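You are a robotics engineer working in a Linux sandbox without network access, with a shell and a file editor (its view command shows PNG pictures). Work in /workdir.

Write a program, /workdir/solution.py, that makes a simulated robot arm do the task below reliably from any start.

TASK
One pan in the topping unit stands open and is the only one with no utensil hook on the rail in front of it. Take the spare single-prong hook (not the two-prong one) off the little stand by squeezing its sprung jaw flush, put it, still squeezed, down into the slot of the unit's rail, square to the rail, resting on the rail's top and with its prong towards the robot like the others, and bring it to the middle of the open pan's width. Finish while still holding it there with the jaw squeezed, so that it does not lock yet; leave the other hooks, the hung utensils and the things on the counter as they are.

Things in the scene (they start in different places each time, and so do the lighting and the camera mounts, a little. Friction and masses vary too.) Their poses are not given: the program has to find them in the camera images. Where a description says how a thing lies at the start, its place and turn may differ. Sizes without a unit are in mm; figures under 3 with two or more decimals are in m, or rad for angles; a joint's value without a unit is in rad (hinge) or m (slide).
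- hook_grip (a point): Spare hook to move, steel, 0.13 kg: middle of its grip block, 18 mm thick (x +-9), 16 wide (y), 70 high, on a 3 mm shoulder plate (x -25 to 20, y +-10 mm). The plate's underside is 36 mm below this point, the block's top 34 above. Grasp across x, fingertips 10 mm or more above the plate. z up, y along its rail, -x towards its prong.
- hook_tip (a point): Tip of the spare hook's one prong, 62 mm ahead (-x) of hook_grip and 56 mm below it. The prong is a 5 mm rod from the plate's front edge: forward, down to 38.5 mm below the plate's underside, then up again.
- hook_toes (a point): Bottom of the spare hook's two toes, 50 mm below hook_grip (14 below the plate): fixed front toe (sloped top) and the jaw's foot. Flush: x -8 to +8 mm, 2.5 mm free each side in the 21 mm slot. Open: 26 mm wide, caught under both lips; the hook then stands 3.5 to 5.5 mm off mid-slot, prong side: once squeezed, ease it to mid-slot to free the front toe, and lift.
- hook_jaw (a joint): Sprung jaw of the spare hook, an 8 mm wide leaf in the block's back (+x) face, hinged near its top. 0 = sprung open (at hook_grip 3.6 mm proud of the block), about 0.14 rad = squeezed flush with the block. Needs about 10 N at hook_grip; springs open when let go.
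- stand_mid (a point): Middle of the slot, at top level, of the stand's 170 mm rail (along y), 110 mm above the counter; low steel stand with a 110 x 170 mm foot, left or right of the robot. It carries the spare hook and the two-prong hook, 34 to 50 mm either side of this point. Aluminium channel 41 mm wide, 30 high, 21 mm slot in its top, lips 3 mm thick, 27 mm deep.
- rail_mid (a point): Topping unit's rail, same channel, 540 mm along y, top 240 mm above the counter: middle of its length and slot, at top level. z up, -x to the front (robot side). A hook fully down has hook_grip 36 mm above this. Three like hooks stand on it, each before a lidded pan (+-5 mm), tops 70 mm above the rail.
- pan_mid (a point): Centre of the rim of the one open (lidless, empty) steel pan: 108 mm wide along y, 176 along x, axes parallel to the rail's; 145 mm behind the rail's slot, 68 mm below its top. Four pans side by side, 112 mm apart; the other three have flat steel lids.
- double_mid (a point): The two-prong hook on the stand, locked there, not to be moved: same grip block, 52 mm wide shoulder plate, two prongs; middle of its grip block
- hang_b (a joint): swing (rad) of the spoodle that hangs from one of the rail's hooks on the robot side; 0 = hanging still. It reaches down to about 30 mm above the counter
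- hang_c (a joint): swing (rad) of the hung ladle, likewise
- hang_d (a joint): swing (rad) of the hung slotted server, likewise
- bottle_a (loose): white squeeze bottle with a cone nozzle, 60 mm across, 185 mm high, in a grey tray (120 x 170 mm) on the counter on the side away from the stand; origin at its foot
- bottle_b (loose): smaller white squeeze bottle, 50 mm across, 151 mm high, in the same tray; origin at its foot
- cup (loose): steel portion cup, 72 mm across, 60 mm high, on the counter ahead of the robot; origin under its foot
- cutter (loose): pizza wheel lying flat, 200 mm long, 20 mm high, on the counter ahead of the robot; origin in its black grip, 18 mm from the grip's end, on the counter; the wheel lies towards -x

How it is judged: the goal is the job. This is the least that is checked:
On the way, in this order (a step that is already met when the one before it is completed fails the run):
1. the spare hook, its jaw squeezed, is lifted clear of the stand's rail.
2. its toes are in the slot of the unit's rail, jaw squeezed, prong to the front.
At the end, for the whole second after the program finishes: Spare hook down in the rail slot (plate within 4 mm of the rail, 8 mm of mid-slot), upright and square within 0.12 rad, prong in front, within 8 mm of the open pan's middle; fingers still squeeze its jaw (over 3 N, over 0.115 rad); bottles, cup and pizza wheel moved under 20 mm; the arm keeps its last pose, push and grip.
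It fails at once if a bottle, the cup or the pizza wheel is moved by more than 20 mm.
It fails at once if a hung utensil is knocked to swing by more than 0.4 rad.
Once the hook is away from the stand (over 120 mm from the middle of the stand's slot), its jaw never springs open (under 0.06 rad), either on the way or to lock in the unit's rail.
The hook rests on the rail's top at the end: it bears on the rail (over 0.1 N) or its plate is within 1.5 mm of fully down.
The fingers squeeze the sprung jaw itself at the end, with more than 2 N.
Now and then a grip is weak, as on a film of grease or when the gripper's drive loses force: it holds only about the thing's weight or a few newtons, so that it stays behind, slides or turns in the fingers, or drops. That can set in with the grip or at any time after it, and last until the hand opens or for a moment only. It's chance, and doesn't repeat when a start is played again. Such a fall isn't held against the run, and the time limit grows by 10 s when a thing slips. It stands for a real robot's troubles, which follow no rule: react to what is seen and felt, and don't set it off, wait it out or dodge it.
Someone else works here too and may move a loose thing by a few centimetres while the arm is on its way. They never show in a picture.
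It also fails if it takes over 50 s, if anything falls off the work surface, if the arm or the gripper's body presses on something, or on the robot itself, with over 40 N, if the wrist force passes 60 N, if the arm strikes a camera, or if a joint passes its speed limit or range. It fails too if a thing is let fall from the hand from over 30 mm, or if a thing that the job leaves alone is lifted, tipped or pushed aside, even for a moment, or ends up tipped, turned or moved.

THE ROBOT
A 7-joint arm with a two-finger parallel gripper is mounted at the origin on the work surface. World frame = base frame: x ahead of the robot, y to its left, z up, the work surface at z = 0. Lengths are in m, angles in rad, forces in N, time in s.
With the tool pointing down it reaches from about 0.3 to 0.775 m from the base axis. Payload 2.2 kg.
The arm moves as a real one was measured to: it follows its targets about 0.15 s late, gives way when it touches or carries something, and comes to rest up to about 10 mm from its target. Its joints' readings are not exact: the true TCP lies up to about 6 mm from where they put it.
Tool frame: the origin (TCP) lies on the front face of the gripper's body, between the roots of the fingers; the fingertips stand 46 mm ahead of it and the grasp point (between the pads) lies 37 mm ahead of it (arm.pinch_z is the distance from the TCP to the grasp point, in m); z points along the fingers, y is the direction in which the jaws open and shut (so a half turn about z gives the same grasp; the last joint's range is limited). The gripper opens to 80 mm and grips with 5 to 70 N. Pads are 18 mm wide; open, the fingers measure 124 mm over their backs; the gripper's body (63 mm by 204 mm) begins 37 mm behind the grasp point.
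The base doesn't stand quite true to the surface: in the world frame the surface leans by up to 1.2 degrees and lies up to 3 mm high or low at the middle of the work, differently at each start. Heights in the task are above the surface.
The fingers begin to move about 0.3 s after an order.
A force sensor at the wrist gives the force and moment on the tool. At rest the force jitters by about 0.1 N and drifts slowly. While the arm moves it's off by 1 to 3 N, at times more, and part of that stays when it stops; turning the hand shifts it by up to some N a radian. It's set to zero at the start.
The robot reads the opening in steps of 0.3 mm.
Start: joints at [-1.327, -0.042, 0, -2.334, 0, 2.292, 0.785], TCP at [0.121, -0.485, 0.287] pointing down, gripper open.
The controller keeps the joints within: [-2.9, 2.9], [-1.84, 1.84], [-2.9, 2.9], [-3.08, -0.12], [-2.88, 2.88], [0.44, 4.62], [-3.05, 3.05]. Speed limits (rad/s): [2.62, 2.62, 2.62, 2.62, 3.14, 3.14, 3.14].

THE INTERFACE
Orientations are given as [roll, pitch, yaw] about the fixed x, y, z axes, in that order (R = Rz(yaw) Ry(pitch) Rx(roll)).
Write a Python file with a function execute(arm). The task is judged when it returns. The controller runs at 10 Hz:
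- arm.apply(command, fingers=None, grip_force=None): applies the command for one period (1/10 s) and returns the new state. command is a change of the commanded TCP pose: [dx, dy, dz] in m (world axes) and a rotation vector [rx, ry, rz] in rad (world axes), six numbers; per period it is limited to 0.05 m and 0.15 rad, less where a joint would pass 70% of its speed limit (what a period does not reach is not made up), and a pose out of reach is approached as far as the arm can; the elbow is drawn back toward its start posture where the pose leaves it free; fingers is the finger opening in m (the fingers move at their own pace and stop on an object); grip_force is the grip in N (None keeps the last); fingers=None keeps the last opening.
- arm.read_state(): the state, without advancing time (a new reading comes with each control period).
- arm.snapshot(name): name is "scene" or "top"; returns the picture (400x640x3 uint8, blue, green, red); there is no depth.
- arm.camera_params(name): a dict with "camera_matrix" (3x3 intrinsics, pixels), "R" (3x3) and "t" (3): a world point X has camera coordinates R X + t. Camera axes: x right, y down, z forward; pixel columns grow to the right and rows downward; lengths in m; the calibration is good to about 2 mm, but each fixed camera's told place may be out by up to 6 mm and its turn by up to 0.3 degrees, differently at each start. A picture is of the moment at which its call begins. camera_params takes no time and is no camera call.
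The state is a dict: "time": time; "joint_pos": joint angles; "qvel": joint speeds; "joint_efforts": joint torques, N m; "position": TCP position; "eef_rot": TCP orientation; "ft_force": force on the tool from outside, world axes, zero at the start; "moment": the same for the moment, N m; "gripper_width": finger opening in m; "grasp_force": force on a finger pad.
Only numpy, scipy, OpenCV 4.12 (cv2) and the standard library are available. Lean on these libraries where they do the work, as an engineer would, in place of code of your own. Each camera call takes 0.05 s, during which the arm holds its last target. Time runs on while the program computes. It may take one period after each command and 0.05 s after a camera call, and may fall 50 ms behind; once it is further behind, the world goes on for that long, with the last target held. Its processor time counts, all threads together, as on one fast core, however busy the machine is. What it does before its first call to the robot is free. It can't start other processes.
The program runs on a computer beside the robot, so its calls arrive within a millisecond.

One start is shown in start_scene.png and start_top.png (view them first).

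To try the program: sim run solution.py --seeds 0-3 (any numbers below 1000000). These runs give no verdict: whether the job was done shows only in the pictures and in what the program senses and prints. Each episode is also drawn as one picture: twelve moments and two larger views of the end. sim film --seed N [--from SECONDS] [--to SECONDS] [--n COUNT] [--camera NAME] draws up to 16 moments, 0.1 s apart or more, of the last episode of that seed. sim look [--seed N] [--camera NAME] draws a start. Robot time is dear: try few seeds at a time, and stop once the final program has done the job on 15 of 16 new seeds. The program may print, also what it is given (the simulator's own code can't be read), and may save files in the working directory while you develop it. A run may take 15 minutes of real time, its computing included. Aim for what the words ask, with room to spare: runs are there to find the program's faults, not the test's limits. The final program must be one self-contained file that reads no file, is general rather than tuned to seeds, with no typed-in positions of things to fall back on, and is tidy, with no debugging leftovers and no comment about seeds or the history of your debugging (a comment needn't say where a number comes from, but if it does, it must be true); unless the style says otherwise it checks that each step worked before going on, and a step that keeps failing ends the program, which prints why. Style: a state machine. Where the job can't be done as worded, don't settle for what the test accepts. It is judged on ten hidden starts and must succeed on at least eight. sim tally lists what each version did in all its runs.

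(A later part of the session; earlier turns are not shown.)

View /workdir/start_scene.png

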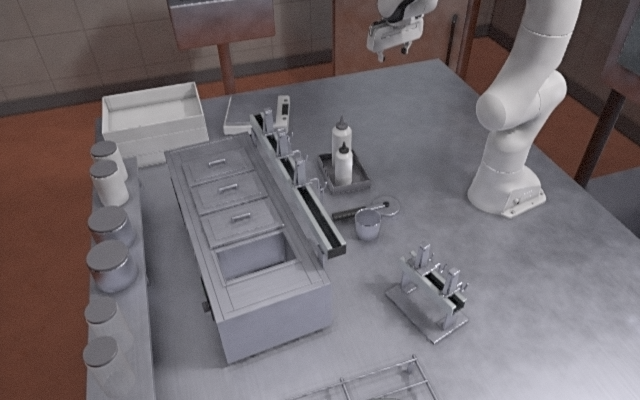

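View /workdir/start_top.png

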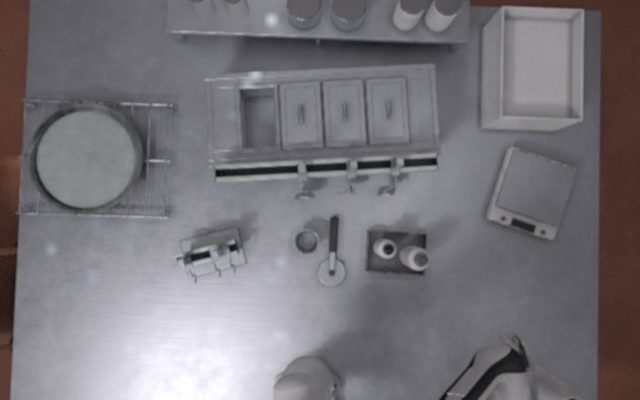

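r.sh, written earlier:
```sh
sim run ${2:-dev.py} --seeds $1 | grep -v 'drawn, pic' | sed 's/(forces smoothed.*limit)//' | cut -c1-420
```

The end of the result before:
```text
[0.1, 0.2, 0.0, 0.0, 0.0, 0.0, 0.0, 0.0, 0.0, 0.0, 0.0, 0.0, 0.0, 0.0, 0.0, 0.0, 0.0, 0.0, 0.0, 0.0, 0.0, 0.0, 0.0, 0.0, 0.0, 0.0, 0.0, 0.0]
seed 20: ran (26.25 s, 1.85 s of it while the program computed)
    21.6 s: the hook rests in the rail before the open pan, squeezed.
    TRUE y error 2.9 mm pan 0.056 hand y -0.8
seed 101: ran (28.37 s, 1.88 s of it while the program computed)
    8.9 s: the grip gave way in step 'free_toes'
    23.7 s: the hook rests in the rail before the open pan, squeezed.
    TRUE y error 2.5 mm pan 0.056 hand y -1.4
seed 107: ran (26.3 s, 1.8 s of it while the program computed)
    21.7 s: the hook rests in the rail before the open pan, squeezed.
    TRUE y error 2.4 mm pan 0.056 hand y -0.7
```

```bash
cd /workdir; sim run solution.py --seeds 5000-5015 | sed 's/(forces smoothed.*limit)//' | grep -v printed
```

```text
seed 5000: ran (23.62 s, 1.52 s of it while the program computed)
  peaks : {'wrist_N': 8.68, 'joint_speed': 0.39}
    22.3 s: the hook rests in the rail before the open pan, squeezed.
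seed 5001: ran (24.97 s, 1.47 s of it while the program computed)
  peaks : {'wrist_N': 12.37, 'joint_speed': 0.36}
    12.1 s: a toe stayed caught under the stand's lip
    15.0 s: the grip gave way in step 'free_toes'
    17.6 s: the jaw did not close firmly
    20.2 s: the jaw did not close firmly
    22.8 s: the jaw did not close firmly
    Stopped: step 'straddle' was tried 5 times; the jaw did not close firmly
seed 5002: ran (23.69 s, 1.49 s of it while the program computed)
  peaks : {'wrist_N': 7.07, 'joint_speed': 0.35}
    22.4 s: the hook rests in the rail before the open pan, squeezed.
seed 5003: ran (23.02 s, 1.43 s of it while the program computed)
  peaks : {'wrist_N': 7.38, 'joint_speed': 0.39}
    21.7 s: the hook rests in the rail before the open pan, squeezed.
seed 5004: ran (24.3 s, 1.4 s of it while the program computed)
  peaks : {'wrist_N': 7.16, 'joint_speed': 0.35}
    23.0 s: the hook rests in the rail before the open pan, squeezed.
seed 5005: ran (21.82 s, 1.32 s of it while the program computed)
  peaks : {'wrist_N': 6.66, 'joint_speed': 0.38}
    9.0 s: the jaw did not close firmly
    11.8 s: the jaw did not close firmly
    14.5 s: the jaw did not close firmly
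    17.0 s: the jaw did not close firmly
    19.6 s: the jaw did not close firmly
    Stopped: step 'straddle' was tried 5 times; the jaw did not close firmly
seed 5006: ran (23.62 s, 1.43 s of it while the program computed)
  peaks : {'wrist_N': 6.76, 'joint_speed': 0.38}
    22.3 s: the hook rests in the rail before the open pan, squeezed.
seed 5007: ran (23.3 s, 1.3 s of it while the program computed)
  peaks : {'wrist_N': 8.29, 'joint_speed': 0.32}
    22.0 s: the hook rests in the rail before the open pan, squeezed.
seed 5008: ran (23.99 s, 1.39 s of it while the program computed)
  peaks : {'wrist_N': 8.84, 'joint_speed': 0.32}
    22.7 s: the hook rests in the rail before the open pan, squeezed.
seed 5009: ran (23.05 s, 1.45 s of it while the program computed)
  peaks : {'wrist_N': 9.29, 'joint_speed': 0.46}
    21.8 s: the hook rests in the rail before the open pan, squeezed.
seed 5010: ran (23.1 s, 1.3 s of it while the program computed)
  peaks : {'wrist_N': 9.27, 'joint_speed': 0.4}
    21.8 s: the hook rests in the rail before the open pan, squeezed.
seed 5011: ran (22.97 s, 1.47 s of it while the program computed)
  peaks : {'wrist_N': 6.98, 'joint_speed': 0.37}
    21.7 s: the hook rests in the rail before the open pan, squeezed.
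seed 5012: ran (23.42 s, 1.42 s of it while the program computed)
  peaks : {'wrist_N': 7.04, 'joint_speed': 0.35}
    22.1 s: the hook rests in the rail before the open pan, squeezed.
seed 5013: ran (23.22 s, 1.32 s of it while the program computed)
  peaks : {'wrist_N': 7.82, 'joint_speed': 0.4}
    21.9 s: the hook rests in the rail before the open pan, squeezed.
seed 5014: ran (25.12 s, 1.32 s of it while the program computed)
  peaks : {'wrist_N': 10.8, 'joint_speed': 0.38}
    8.5 s: the grip gave way in step 'free_toes'
    23.8 s: the hook rests in the rail before the open pan, squeezed.
seed 5015: ran (24.15 s, 1.35 s of it while the program computed)
  peaks : {'wrist_N': 7.61, 'joint_speed': 0.3}
    22.9 s: the hook rests in the rail before the open pan, squeezed.
seed 5000 drawn, picture: /workdir/pics/film_89_5000.png
seed 5001 drawn, picture: /workdir/pics/film_89_5001.png
seed 5002 drawn, picture: /workdir/pics/film_89_5002.png
seed 5003 drawn, picture: /workdir/pics/film_89_5003.png
seed 5004 drawn, picture: /workdir/pics/film_89_5004.png
seed 5005 drawn, picture: /workdir/pics/film_89_5005.png
seed 5006 drawn, picture: /workdir/pics/film_89_5006.png
seed 5007 drawn, picture: /workdir/pics/film_89_5007.png
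seed 5008 drawn, picture: /workdir/pics/film_89_5008.png
seed 5009 drawn, picture: /workdir/pics/film_89_5009.png
seed 5010 drawn, picture: /workdir/pics/film_89_5010.png
seed 5011 drawn, picture: /workdir/pics/film_89_5011.png
seed 5012 drawn, picture: /workdir/pics/film_89_5012.png
seed 5013 drawn, picture: /workdir/pics/film_89_5013.png
seed 5014 drawn, picture: /workdir/pics/film_89_5014.png
seed 5015 drawn, picture: /workdir/pics/film_89_5015.png
16 run
```

```bash
cd /workdir; sh r.sh 5001; sh r.sh 5005; f=$(ls -t logs/*.txt | head -2); for g in $f; do echo $g; grep -v approach $g | awk '$1>7 && $1<16' | cut -c1-190 | awk 'NR%2'; done; cat logs/*.txt | grep -E ' (carry|land) ' | awk '$NF>50{print $(NF-2)}' | sort | uniq -c
```

View /workdir/pics/film_89_5005.png

```text
seed 5001: ran (24.95 s, 1.45 s of it while the program computed)
  peaks : {'wrist_N': 12.44, 'joint_speed': 0.36}
    12.1 s: a toe stayed caught under the stand's lip
    14.9 s: the grip gave way in step 'free_toes'
    17.6 s: the jaw did not close firmly
    20.1 s: the jaw did not close firmly
    22.8 s: the jaw did not close firmly
    Stopped: step 'straddle' was tried 5 times; the jaw did not close firmly
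    look@0.0 approach@0.0 straddle@5.8 squeeze@8.1 [held -2.1] free_toes@8.8 [x -0.8 z -4.3] lift@11.2 put_back@12.1 release@13.2 straddle@13.8 squeeze@14.2 [held -2.1] free_toes@14.8 recover@14.9 release@14.9 straddle@15.8 squeeze@16.1 [held -2.1] release@17.6 straddle@18.4 squeeze@18.6 [held -2.1] release@20.1 straddle@21.1 squeeze@21.2 [held -2.1] release@22.8
     23.6 release   c   -5.4  -48.8   -2.1 | p   -4.1  -51.5   -4.0 | r     -2     -2     -8 | Fz   1.8 Fx   0.0 F   -4.3    2.4    1.9| M   0.00   0.12   0.07 | w 51.3 g 0.0
    min g 65.0
    /workdir/logs/043_30276
1 run
seed 5005: ran (21.82 s, 1.43 s of it while the program computed)
  peaks : {'wrist_N': 6.67, 'joint_speed': 0.38}
    9.1 s: the jaw did not close firmly
    11.9 s: the jaw did not close firmly
    14.6 s: the jaw did not close firmly
    17.1 s: the jaw did not close firmly
    19.6 s: the jaw did not close firmly
    Stopped: step 'straddle' was tried 5 times; the jaw did not close firmly
    look@0.0 approach@0.0 straddle@5.6 squeeze@7.6 [held -2.2] release@9.1 straddle@10.0 squeeze@10.4 [held -2.2] release@11.9 straddle@12.8 squeeze@13.1 [held -2.2] release@14.6 straddle@15.5 squeeze@15.6 [held -2.2] release@17.1 straddle@18.0 squeeze@18.1 [held -2.2] release@19.6
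     20.5 release   c   -5.0  -50.1    4.7 | p   -3.2  -49.6    3.0 | r     -4     -6      1 | Fz   2.6 Fx  -0.0 F    3.0    3.2    2.1| M  -0.01   0.05  -0.12 | w 51.3 g 0.0
    min g 0
    /workdir/logs/044_30851
1 run
logs/044_30851.txt
  7.1 straddle  c   -1.8  -52.5    4.4 | p   -3.7  -48.8   10.0 | r      3     -4     -1 | Fz   0.3 Fx  -0.1 F    3.0    3.1   -0.2| M  -0.06   0.08  -0.14 | w 52.0 g 0.0
  7.3 straddle  c   -2.1  -52.4    0.0 | p   -4.0  -48.5    6.0 | r      3     -4     -1 | Fz   0.3 Fx  -0.1 F    3.1    2.7   -0.1| M  -0.04   0.07  -0.14 | w 52.0 g 0.0
  7.5 straddle  c   -2.3  -52.4   -4.4 | p   -3.9  -49.0    2.9 | r      1     -6     -2 | Fz   3.3 Fx  -0.3 F    2.4    3.0    2.9| M  -0.02   0.11  -0.13 | w 52.0 g 0.0
  7.7 squeeze   c   -2.3  -52.3   -6.4 | p   -3.8  -49.7    2.8 | r     -2     -7     -2 | Fz   6.9 Fx  -0.8 F    1.8    3.1    6.5| M   0.07   0.25  -0.13 | w 52.0 g 0.0
  7.9 squeeze   c   -2.3  -52.3   -5.2 | p   -3.7  -49.9    2.8 | r     -3     -7     -1 | Fz   6.9 Fx  -0.9 F    1.8    3.3    6.5| M   0.06   0.26  -0.15 | w 52.0 g 0.0
  8.1 squeeze   c   -2.3  -52.3   -4.1 | p   -3.7  -49.9    2.8 | r     -3     -7     -1 | Fz   6.9 Fx  -0.9 F    1.7    3.3    6.5| M   0.08   0.26  -0.12 | w 36.3 g 0.0
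  8.3 squeeze   c   -2.3  -52.3   -2.9 | p   -3.7  -49.9    2.8 | r     -3     -7     -1 | Fz   8.3 Fx  -0.9 F    1.7    3.3    6.6| M   0.08   0.28  -0.15 | w 16.3 g 0.0
  8.5 squeeze   c   -2.3  -52.3   -1.4 | p   -3.7  -49.9    2.8 | r     -3     -7     -1 | Fz   6.9 Fx  -0.9 F    1.7    3.3    6.5| M   0.08   0.28  -0.11 | w 0.9 g 0.0
  8.7 squeeze   c   -2.3  -52.3   -0.2 | p   -3.7  -50.0    2.9 | r     -3     -7     -1 | Fz   6.5 Fx  -0.9 F    1.7    3.3    6.1| M   0.05   0.27  -0.12 | w 0.3 g 0.0
  8.9 squeeze   c   -2.3  -52.3    0.6 | p   -3.7  -50.0    2.9 | r     -3     -7     -1 | Fz   5.8 Fx  -0.9 F    1.8    3.2    5.3| M   0.08   0.27  -0.11 | w 0.3 g 0.0
  9.1 squeeze   c   -2.3  -52.3    1.0 | p   -3.7  -50.0    2.9 | r     -3     -7     -1 | Fz   5.5 Fx  -0.9 F    1.6    3.2    5.1| M   0.05   0.27  -0.12 | w 0.3 g 0.0
  9.3 release   c   -2.3  -52.3    3.0 | p   -3.6  -50.1    3.0 | r     -3     -7     -1 | Fz   4.6 Fx  -1.0 F    1.6    3.3    4.1| M   0.04   0.29  -0.12 | w 0.3 g 0.0
  9.5 release   c   -2.3  -52.3    4.3 | p   -3.4  -50.0    3.0 | r     -4     -7     -1 | Fz   2.8 Fx  -0.5 F    2.3    3.2    2.4| M   0.01   0.18  -0.13 | w 6.6 g 0.0
  9.7 release   c   -2.3  -52.3    5.0 | p   -3.2  -49.8    3.0 | r     -4     -7     -0 | Fz   2.2 Fx  -0.5 F    2.4    3.1    1.8| M  -0.00   0.17  -0.13 | w 26.0 g 0.0
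  9.9 release   c   -2.3  -52.3    5.1 | p   -3.1  -49.8    3.1 | r     -4     -7      0 | Fz   1.7 Fx  -0.3 F    2.6    3.1    1.2| M   0.00   0.12  -0.13 | w 46.0 g 0.0
 10.1 straddle  c   -2.7  -52.0    2.9 | p   -3.1  -49.8    3.1 | r     -4     -7      0 | Fz   1.7 Fx  -0.3 F    2.6    3.1    1.2| M   0.01   0.12  -0.13 | w 52.0 g 0.0
 10.3 straddle  c   -3.3  -51.5   -1.5 | p   -3.1  -49.7    3.0 | r     -4     -7      0 | Fz   2.0 Fx  -0.2 F    2.8    3.1    1.6| M   0.01   0.10  -0.14 | w 52.0 g 0.0
 10.5 squeeze   c   -3.6  -51.3   -3.7 | p   -3.2  -49.5    2.9 | r     -4     -7      1 | Fz   5.5 Fx  -0.2 F    2.9    3.3    5.0| M   0.06   0.10  -0.15 | w 52.0 g 0.0
 10.7 squeeze   c   -3.6  -51.3   -3.4 | p   -3.2  -49.5    2.9 | r     -4     -7      1 | Fz   5.5 Fx  -0.2 F    3.0    3.1    5.1| M   0.05   0.09  -0.11 | w 52.0 g 0.0
 10.9 squeeze   c   -3.6  -51.3   -3.1 | p   -3.2  -49.5    2.9 | r     -4     -7      1 | Fz   5.5 Fx  -0.1 F    2.9    3.2    5.1| M   0.06   0.07  -0.14 | w 36.3 g 0.0
 11.1 squeeze   c   -3.6  -51.3   -2.8 | p   -3.2  -49.5    2.9 | r     -4     -6      1 | Fz   6.8 Fx  -0.2 F    2.9    3.2    5.1| M   0.06   0.09  -0.13 | w 16.3 g 0.0
 11.3 squeeze   c   -3.6  -51.3   -2.0 | p   -3.2  -49.5    2.9 | r     -4     -6      1 | Fz   5.7 Fx  -0.1 F    2.9    3.2    5.3| M   0.04   0.08  -0.13 | w 0.9 g 0.0
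 11.5 squeeze   c   -3.6  -51.3   -1.6 | p   -3.2  -49.5    2.9 | r     -4     -6      1 | Fz   5.6 Fx  -0.1 F    2.9    3.3    5.2| M   0.05   0.08  -0.14 | w 0.3 g 0.0
 11.7 squeeze   c   -3.6  -51.3   -1.3 | p   -3.2  -49.5    2.9 | r     -4     -6      1 | Fz   5.7 Fx  -0.2 F    2.9    3.3    5.3| M   0.06   0.09  -0.13 | w 0.3 g 0.0
 11.9 squeeze   c   -3.6  -51.3   -0.9 | p   -3.2  -49.5    2.9 | r     -4     -6      1 | Fz   5.6 Fx  -0.2 F    2.9    3.1    5.2| M   0.04   0.09  -0.14 | w 0.3 g 0.0
 12.1 release   c   -3.6  -51.3    1.3 | p   -3.2  -49.5    2.9 | r     -4     -6      1 | Fz   5.7 Fx  -0.2 F    2.9    3.1    5.2| M   0.04   0.09  -0.12 | w 0.3 g 0.0
 12.3 release   c   -3.6  -51.3    3.4 | p   -3.2  -49.6    2.9 | r     -4     -6      1 | Fz   4.7 Fx  -0.3 F    2.8    3.3    4.2| M   0.05   0.11  -0.14 | w 6.6 g 0.0
 12.5 release   c   -3.6  -51.3    5.1 | p   -3.1  -49.7    3.0 | r     -4     -7      1 | Fz   3.4 Fx  -0.3 F    2.7    3.5    2.9| M   0.02   0.11  -0.14 | w 26.0 g 0.0
 12.7 release   c   -3.6  -51.3    5.8 | p   -3.1  -49.7    3.0 | r     -4     -7      0 | Fz   2.5 Fx  -0.3 F    2.7    3.5    2.0| M   0.01   0.12  -0.14 | w 46.0 g 0.0
 12.9 straddle  c   -3.8  -51.0    3.7 | p   -3.1  -49.7    3.0 | r     -4     -7      1 | Fz   2.3 Fx  -0.3 F    2.8    3.4    1.8| M   0.01   0.12  -0.14 | w 52.0 g 0.0
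 13.1 straddle  c   -4.4  -50.5   -0.7 | p   -3.2  -49.7    3.0 | r     -4     -6      0 | Fz   2.8 Fx  -0.1 F    2.9    3.3    2.3| M  -0.00   0.08  -0.16 | w 52.0 g 0.0
 13.3 squeeze   c   -4.4  -50.5   -0.7 | p   -3.2  -49.6    2.9 | r     -4     -6      1 | Fz   4.2 Fx  -0.2 F    3.0    3.3    3.8| M   0.04   0.08  -0.16 | w 52.0 g 0.0
 13.5 squeeze   c   -4.4  -50.5   -0.7 | p   -3.2  -49.6    2.9 | r     -4     -6      1 | Fz   4.3 Fx  -0.2 F    3.0    3.5    3.8| M   0.02   0.09  -0.15 | w 45.7 g 0.0
 13.7 squeeze   c   -4.4  -50.5   -0.7 | p   -3.2  -49.6    2.9 | r     -4     -6      1 | Fz   4.3 Fx  -0.1 F    3.0    3.4    3.8| M   0.05   0.07  -0.14 | w 26.3 g 0.0
 13.9 squeeze   c   -4.4  -50.5   -0.6 | p   -3.2  -49.6    2.9 | r     -4     -6      1 | Fz   4.2 Fx  -0.1 F    3.1    3.4    3.8| M   0.03   0.07  -0.16 | w 6.3 g 0.0
 14.1 squeeze   c   -4.4  -50.5   -0.6 | p   -3.2  -49.6    2.9 | r     -4     -6      1 | Fz   4.2 Fx  -0.1 F    3.0    3.4    3.8| M   0.03   0.08  -0.13 | w 0.3 g 0.0
 14.3 squeeze   c   -4.4  -50.5   -0.6 | p   -3.2  -49.6    2.9 | r     -4     -6      1 | Fz   4.3 Fx  -0.1 F    3.0    3.4    3.9| M   0.03   0.08  -0.14 | w 0.3 g 0.0
 14.5 squeeze   c   -4.4  -50.5   -0.6 | p   -3.2  -49.6    2.9 | r     -4     -6      1 | Fz   4.2 Fx  -0.1 F    3.1    3.3    3.8| M   0.03   0.08  -0.14 | w 0.3 g 0.0
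 14.7 release   c   -4.4  -50.5    0.1 | p   -3.2  -49.6    2.9 | r     -4     -6      1 | Fz   4.2 Fx  -0.1 F    3.0    3.3    3.8| M   0.04   0.06  -0.14 | w 0.3 g 0.0
 14.9 release   c   -4.4  -50.5    1.5 | p   -3.2  -49.6    2.9 | r     -4     -6      1 | Fz   4.2 Fx  -0.1 F    3.0    3.3    3.8| M   0.05   0.08  -0.15 | w 0.3 g 0.0
 15.1 release   c   -4.4  -50.5    2.8 | p   -3.2  -49.6    2.9 | r     -4     -6      1 | Fz   5.5 Fx  -0.2 F    2.8    3.3    3.8| M   0.04   0.08  -0.17 | w 16.3 g 0.0
 15.3 release   c   -4.4  -50.5    4.6 | p   -3.2  -49.6    2.9 | r     -4     -6      1 | Fz   3.6 Fx  -0.1 F    2.9    3.3    3.2| M   0.01   0.06  -0.14 | w 36.0 g 0.0
 15.5 release   c   -4.4  -50.5    5.4 | p   -3.2  -49.6    3.0 | r     -4     -6      1 | Fz   2.9 Fx  -0.1 F    3.0    3.3    2.5| M   0.02   0.08  -0.14 | w 51.3 g 0.0
 15.7 squeeze   c   -4.7  -50.3    3.2 | p   -3.2  -49.6    3.0 | r     -4     -6      1 | Fz   2.5 Fx  -0.1 F    3.1    3.2    2.1| M   0.03   0.07  -0.13 | w 52.0 g 0.0
 15.9 squeeze   c   -4.7  -50.3    3.2 | p   -3.2  -49.6    3.0 | r     -4     -6      1 | Fz   2.5 Fx  -0.1 F    3.0    3.3    2.1| M   0.01   0.08  -0.14 | w 52.0 g 0.0
logs/043_30276.txt
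  7.2 straddle  c   -1.2  -57.4    6.3 | p   -4.2  -54.1   11.4 | r      1     -1      8 | Fz  -0.0 Fx  -0.0 F   -4.7    2.2   -0.0| M   0.00   0.13   0.08 | w 52.0 g 0.0
  7.3 straddle  c   -1.4  -57.2    1.9 | p   -4.2  -54.1    7.8 | r      1     -1      8 | Fz  -0.3 Fx   0.1 F   -4.3    2.4   -0.2| M   0.00   0.12   0.08 | w 52.0 g 0.0
  7.5 straddle  c   -1.5  -57.0   -2.5 | p   -4.5  -53.9    3.5 | r      1     -1      8 | Fz  -0.1 Fx  -0.0 F   -4.3    2.8   -0.1| M  -0.01   0.14   0.08 | w 52.0 g 0.0
  7.8 straddle  c   -1.4  -56.9   -6.9 | p   -4.7  -53.8   -1.0 | r      1     -1      8 | Fz  -0.4 Fx   0.0 F   -4.4    2.6   -0.3| M   0.01   0.12   0.09 | w 52.0 g 0.0
  8.0 straddle  c   -1.3  -56.9  -11.3 | p   -4.2  -54.2   -4.5 | r     -1     -2      6 | Fz   1.7 Fx  -0.2 F   -4.5    2.7    1.8| M   0.05   0.18   0.07 | w 52.0 g 0.0
  8.2 squeeze   c   -1.4  -56.8  -13.5 | p   -4.1  -54.6   -4.6 | r     -3     -3      3 | Fz   6.3 Fx  -1.1 F   -5.7    3.0    6.3| M   0.16   0.40   0.09 | w 52.0 g 0.0
  8.3 squeeze   c   -1.4  -56.8  -12.7 | p   -4.1  -54.8   -4.6 | r     -3     -3      2 | Fz   6.2 Fx  -1.0 F   -5.5    3.0    6.3| M   0.18   0.39   0.11 | w 52.0 g 0.0
  8.6 squeeze   c   -1.4  -56.8  -12.0 | p   -4.1  -54.8   -4.6 | r     -4     -3      2 | Fz   6.3 Fx  -1.1 F   -5.7    3.0    6.3| M   0.19   0.40   0.09 | w 36.3 g 0.0
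  8.8 squeeze   c   -1.4  -56.8  -11.2 | p   -3.9  -54.9   -4.6 | r     -5     -4      2 | Fz   7.0 Fx  -1.2 F   -5.3    3.1    5.8| M   0.24   0.43   0.10 | w 16.9 g 65.2
  8.9 free_toes c   -5.3  -56.9   -8.1 | p   -3.9  -55.0   -4.6 | r     -5     -4      2 | Fz   7.3 Fx  -1.0 F   -5.1    4.1    6.0| M   0.44   0.38   0.09 | w 16.9 g 64.9
  9.2 free_toes c   -9.2  -56.9   -5.1 | p   -4.7  -55.9   -4.6 | r     -5     -3     -0 | Fz   5.6 Fx   0.5 F   -3.4    3.5    4.3| M   0.28   0.00   0.07 | w 16.9 g 64.9
  9.3 free_toes c  -13.1  -56.3   -3.1 | p   -6.2  -57.4   -4.6 | r     -6     -3     -4 | Fz   2.6 Fx   3.4 F   -0.9    3.1    1.4| M   0.15  -0.72   0.01 | w 16.9 g 64.9
  9.6 free_toes c  -12.0  -55.1   -2.8 | p   -6.5  -57.2   -4.5 | r     -6     -3     -4 | Fz   1.2 Fx   5.3 F    0.9    1.7   -0.1| M  -0.13  -1.20   0.00 | w 16.9 g 64.9
  9.8 free_toes c   -5.9  -54.0   -3.1 | p   -6.0  -56.7   -4.5 | r     -6     -3     -3 | Fz   2.8 Fx   0.8 F   -3.3    1.3    1.5| M  -0.15  -0.07   0.07 | w 16.9 g 65.0
  9.9 free_toes c   -3.1  -52.7   -2.5 | p   -4.9  -55.2   -4.5 | r     -6     -3      1 | Fz   3.9 Fx  -0.6 F   -5.1    1.8    2.6| M  -0.09   0.28   0.09 | w 16.9 g 65.0
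 10.2 free_toes c   -0.9  -52.4   -1.3 | p   -3.7  -53.7   -4.4 | r     -6     -3      5 | Fz   3.5 Fx  -1.9 F   -6.2    1.7    2.3| M  -0.16   0.62   0.11 | w 16.9 g 65.0
 10.3 free_toes c    0.8  -52.6   -0.7 | p   -3.4  -53.4   -4.4 | r     -6     -3      6 | Fz   1.5 Fx  -1.8 F   -6.3    1.8    0.3| M  -0.11   0.57   0.12 | w 16.9 g 65.0
 10.6 free_toes c    2.2  -53.1   -1.1 | p   -2.7  -52.6   -4.3 | r     -6     -3      7 | Fz   0.4 Fx  -1.7 F   -6.3    1.8   -0.9| M  -0.10   0.56   0.10 | w 16.9 g 65.0
 10.8 free_toes c    3.3  -54.0   -2.2 | p   -2.4  -52.4   -4.3 | r     -6     -3      6 | Fz  -0.3 Fx  -1.8 F   -6.3    2.1   -1.6| M  -0.07   0.57   0.12 | w 16.9 g 65.0
 10.9 free_toes c    4.3  -55.0   -3.7 | p   -2.4  -52.4   -4.2 | r     -6     -3      5 | Fz  -0.8 Fx  -1.8 F   -6.2    2.4   -2.0| M  -0.04   0.58   0.09 | w 16.9 g 65.0
 11.2 free_toes c    5.3  -55.9   -5.2 | p   -2.1  -52.6   -4.3 | r     -5     -2      3 | Fz   0.4 Fx  -1.9 F   -6.5    3.0   -0.9| M   0.13   0.62   0.12 | w 16.9 g 65.0
 11.3 lift      c    6.0  -56.4   -3.2 | p   -1.4  -53.2   -4.3 | r     -4     -1      3 | Fz   0.6 Fx  -2.1 F   -6.5    3.0   -0.7| M   0.13   0.66   0.12 | w 16.9 g 65.0
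 11.6 lift      c    6.3  -56.3    1.8 | p   -1.0  -53.7   -3.5 | r     -2      2      2 | Fz  -1.4 Fx  -2.2 F   -6.7    2.8   -2.7| M   0.03   0.67   0.11 | w 16.9 g 65.0
 11.8 lift      c    6.1  -55.6    6.8 | p   -0.6  -54.1   -2.3 | r      0      6      1 | Fz  -5.5 Fx  -2.0 F   -6.4    2.0   -6.7| M  -0.19   0.62   0.11 | w 16.9 g 65.0
 11.9 lift      c    5.9  -54.9   11.8 | p   -0.9  -53.9   -2.1 | r      2      8      1 | Fz  -8.8 Fx  -1.7 F   -5.8    1.8  -10.1| M  -0.32   0.55   0.10 | w 16.9 g 65.0
 12.2 put_back  c    5.6  -54.3   12.1 | p   -0.8  -53.7   -2.0 | r      3     10      0 | Fz -11.6 Fx  -1.6 F   -5.5    1.5  -12.9| M  -0.48   0.53   0.09 | w 16.9 g 65.0
 12.3 put_back  c    5.4  -53.7    7.7 | p   -0.8  -53.7   -2.0 | r      3     10      0 | Fz -11.2 Fx  -1.6 F   -5.6    1.2  -12.4| M  -0.52   0.52   0.09 | w 16.9 g 65.0
 12.6 put_back  c    5.2  -53.2    3.3 | p   -1.2  -53.6   -2.2 | r      4     10      0 | Fz  -7.1 Fx  -1.6 F   -5.8    1.3   -8.4| M  -0.47   0.54   0.08 | w 16.9 g 65.0
 12.8 put_back  c    5.1  -52.7   -1.1 | p   -1.2  -53.0   -2.5 | r      4     11      1 | Fz  -2.6 Fx  -1.9 F   -6.1    1.8   -3.9| M  -0.24   0.60   0.10 | w 16.9 g 65.0
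 12.9 put_back  c    5.0  -52.6   -5.5 | p   -1.4  -52.0   -3.0 | r      6     11      0 | Fz   0.1 Fx  -1.9 F   -6.5    2.1   -1.2| M  -0.12   0.61   0.10 | w 16.9 g 65.0
 13.2 put_back  c    5.2  -53.1   -9.9 | p   -2.1  -51.0   -4.3 | r      7     11     -1 | Fz   3.3 Fx  -2.2 F   -7.0    2.7    2.0| M   0.11   0.67   0.13 | w 16.9 g 65.0
 13.3 release   c    5.2  -53.1   -8.5 | p   -1.5  -51.3   -4.4 | r      5      6     -2 | Fz   4.8 Fx  -2.6 F   -7.5    3.2    3.6| M   0.20   0.78   0.13 | w 16.9 g 65.0
 13.6 release   c    5.2  -53.1   -6.8 | p   -1.0  -51.5   -4.3 | r      4      4     -3 | Fz   1.3 Fx  -0.9 F   -5.4    2.3    0.1| M  -0.05   0.34   0.11 | w 22.8 g 0.5
 13.8 release   c    5.2  -53.1   -6.8 | p    0.5  -51.0   -4.2 | r      3      1     -2 | Fz  -0.4 Fx   0.1 F   -4.4    2.4   -0.4| M  -0.01   0.11   0.08 | w 42.6 g 0.0
 13.9 straddle  c    3.5  -53.1   -9.0 | p    0.7  -50.9   -4.2 | r      3      1     -2 | Fz  -0.3 Fx  -0.0 F   -4.3    2.4   -0.3| M  -0.01   0.14   0.08 | w 52.0 g 0.0
 14.2 straddle  c    0.2  -53.1  -13.4 | p    0.6  -51.6   -4.6 | r      1     -2     -3 | Fz   5.6 Fx   0.0 F   -3.8    2.9    5.6| M   0.16   0.12   0.06 | w 52.0 g 0.0
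 14.3 squeeze   c    0.2  -53.1  -12.1 | p    0.9  -52.6   -4.5 | r     -2     -6     -4 | Fz   8.1 Fx   0.0 F   -3.8    3.3    8.1| M   0.20   0.13   0.07 | w 52.0 g 0.0
 14.6 squeeze   c    0.2  -53.1  -10.3 | p    0.9  -52.7   -4.5 | r     -3     -6     -4 | Fz   7.9 Fx  -0.1 F   -3.7    3.4    7.9| M   0.22   0.15   0.08 | w 45.7 g 0.0
 14.8 squeeze   c    0.2  -53.1   -8.6 | p    0.8  -52.7   -4.5 | r     -3     -6     -4 | Fz  10.1 Fx  -3.7 F   -7.5    3.7   10.1| M   0.30   1.05   0.11 | w 26.3 g 2.7
 14.9 free_toes c   -1.7  -53.1   -5.1 | p   -2.0  -55.3   -4.4 | r     -4     -5    -11 | Fz   7.8 Fx  -4.1 F   -8.6    3.3    7.8| M   0.42   1.15   0.03 | w 6.6 g 13.1
 15.2 release   c   -1.7  -53.1   -2.7 | p   -2.7  -54.9   -4.2 | r     -3     -4    -11 | Fz   3.8 Fx  -2.2 F   -6.0    3.4    3.8| M   0.22   0.68   0.11 | w 1.6 g 64.0
 15.3 release   c   -1.7  -53.1   -1.8 | p   -2.6  -54.9   -4.0 | r     -4     -5    -11 | Fz   1.5 Fx  -0.2 F   -4.2    2.5    1.6| M   0.00   0.17   0.08 | w 7.8 g 0.0
 15.6 release   c   -1.7  -53.1   -1.5 | p   -2.6  -54.8   -4.0 | r     -4     -5    -11 | Fz   1.6 Fx  -0.4 F   -4.4    2.5    1.6| M   0.00   0.22   0.08 | w 27.2 g 0.0
 15.8 release   c   -1.7  -53.1   -1.5 | p   -2.6  -54.8   -4.0 | r     -4     -5    -11 | Fz   1.6 Fx  -0.3 F   -4.4    2.5    1.6| M   0.03   0.20   0.08 | w 47.3 g 0.0
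 15.9 straddle  c   -2.4  -52.1   -3.7 | p   -2.6  -54.8   -4.0 | r     -4     -5    -11 | Fz   1.6 Fx  -0.3 F   -4.5    2.4    1.6| M   0.00   0.19   0.08 | w 52.0 g 0.0
   2447 17.2
    500 17.5
```

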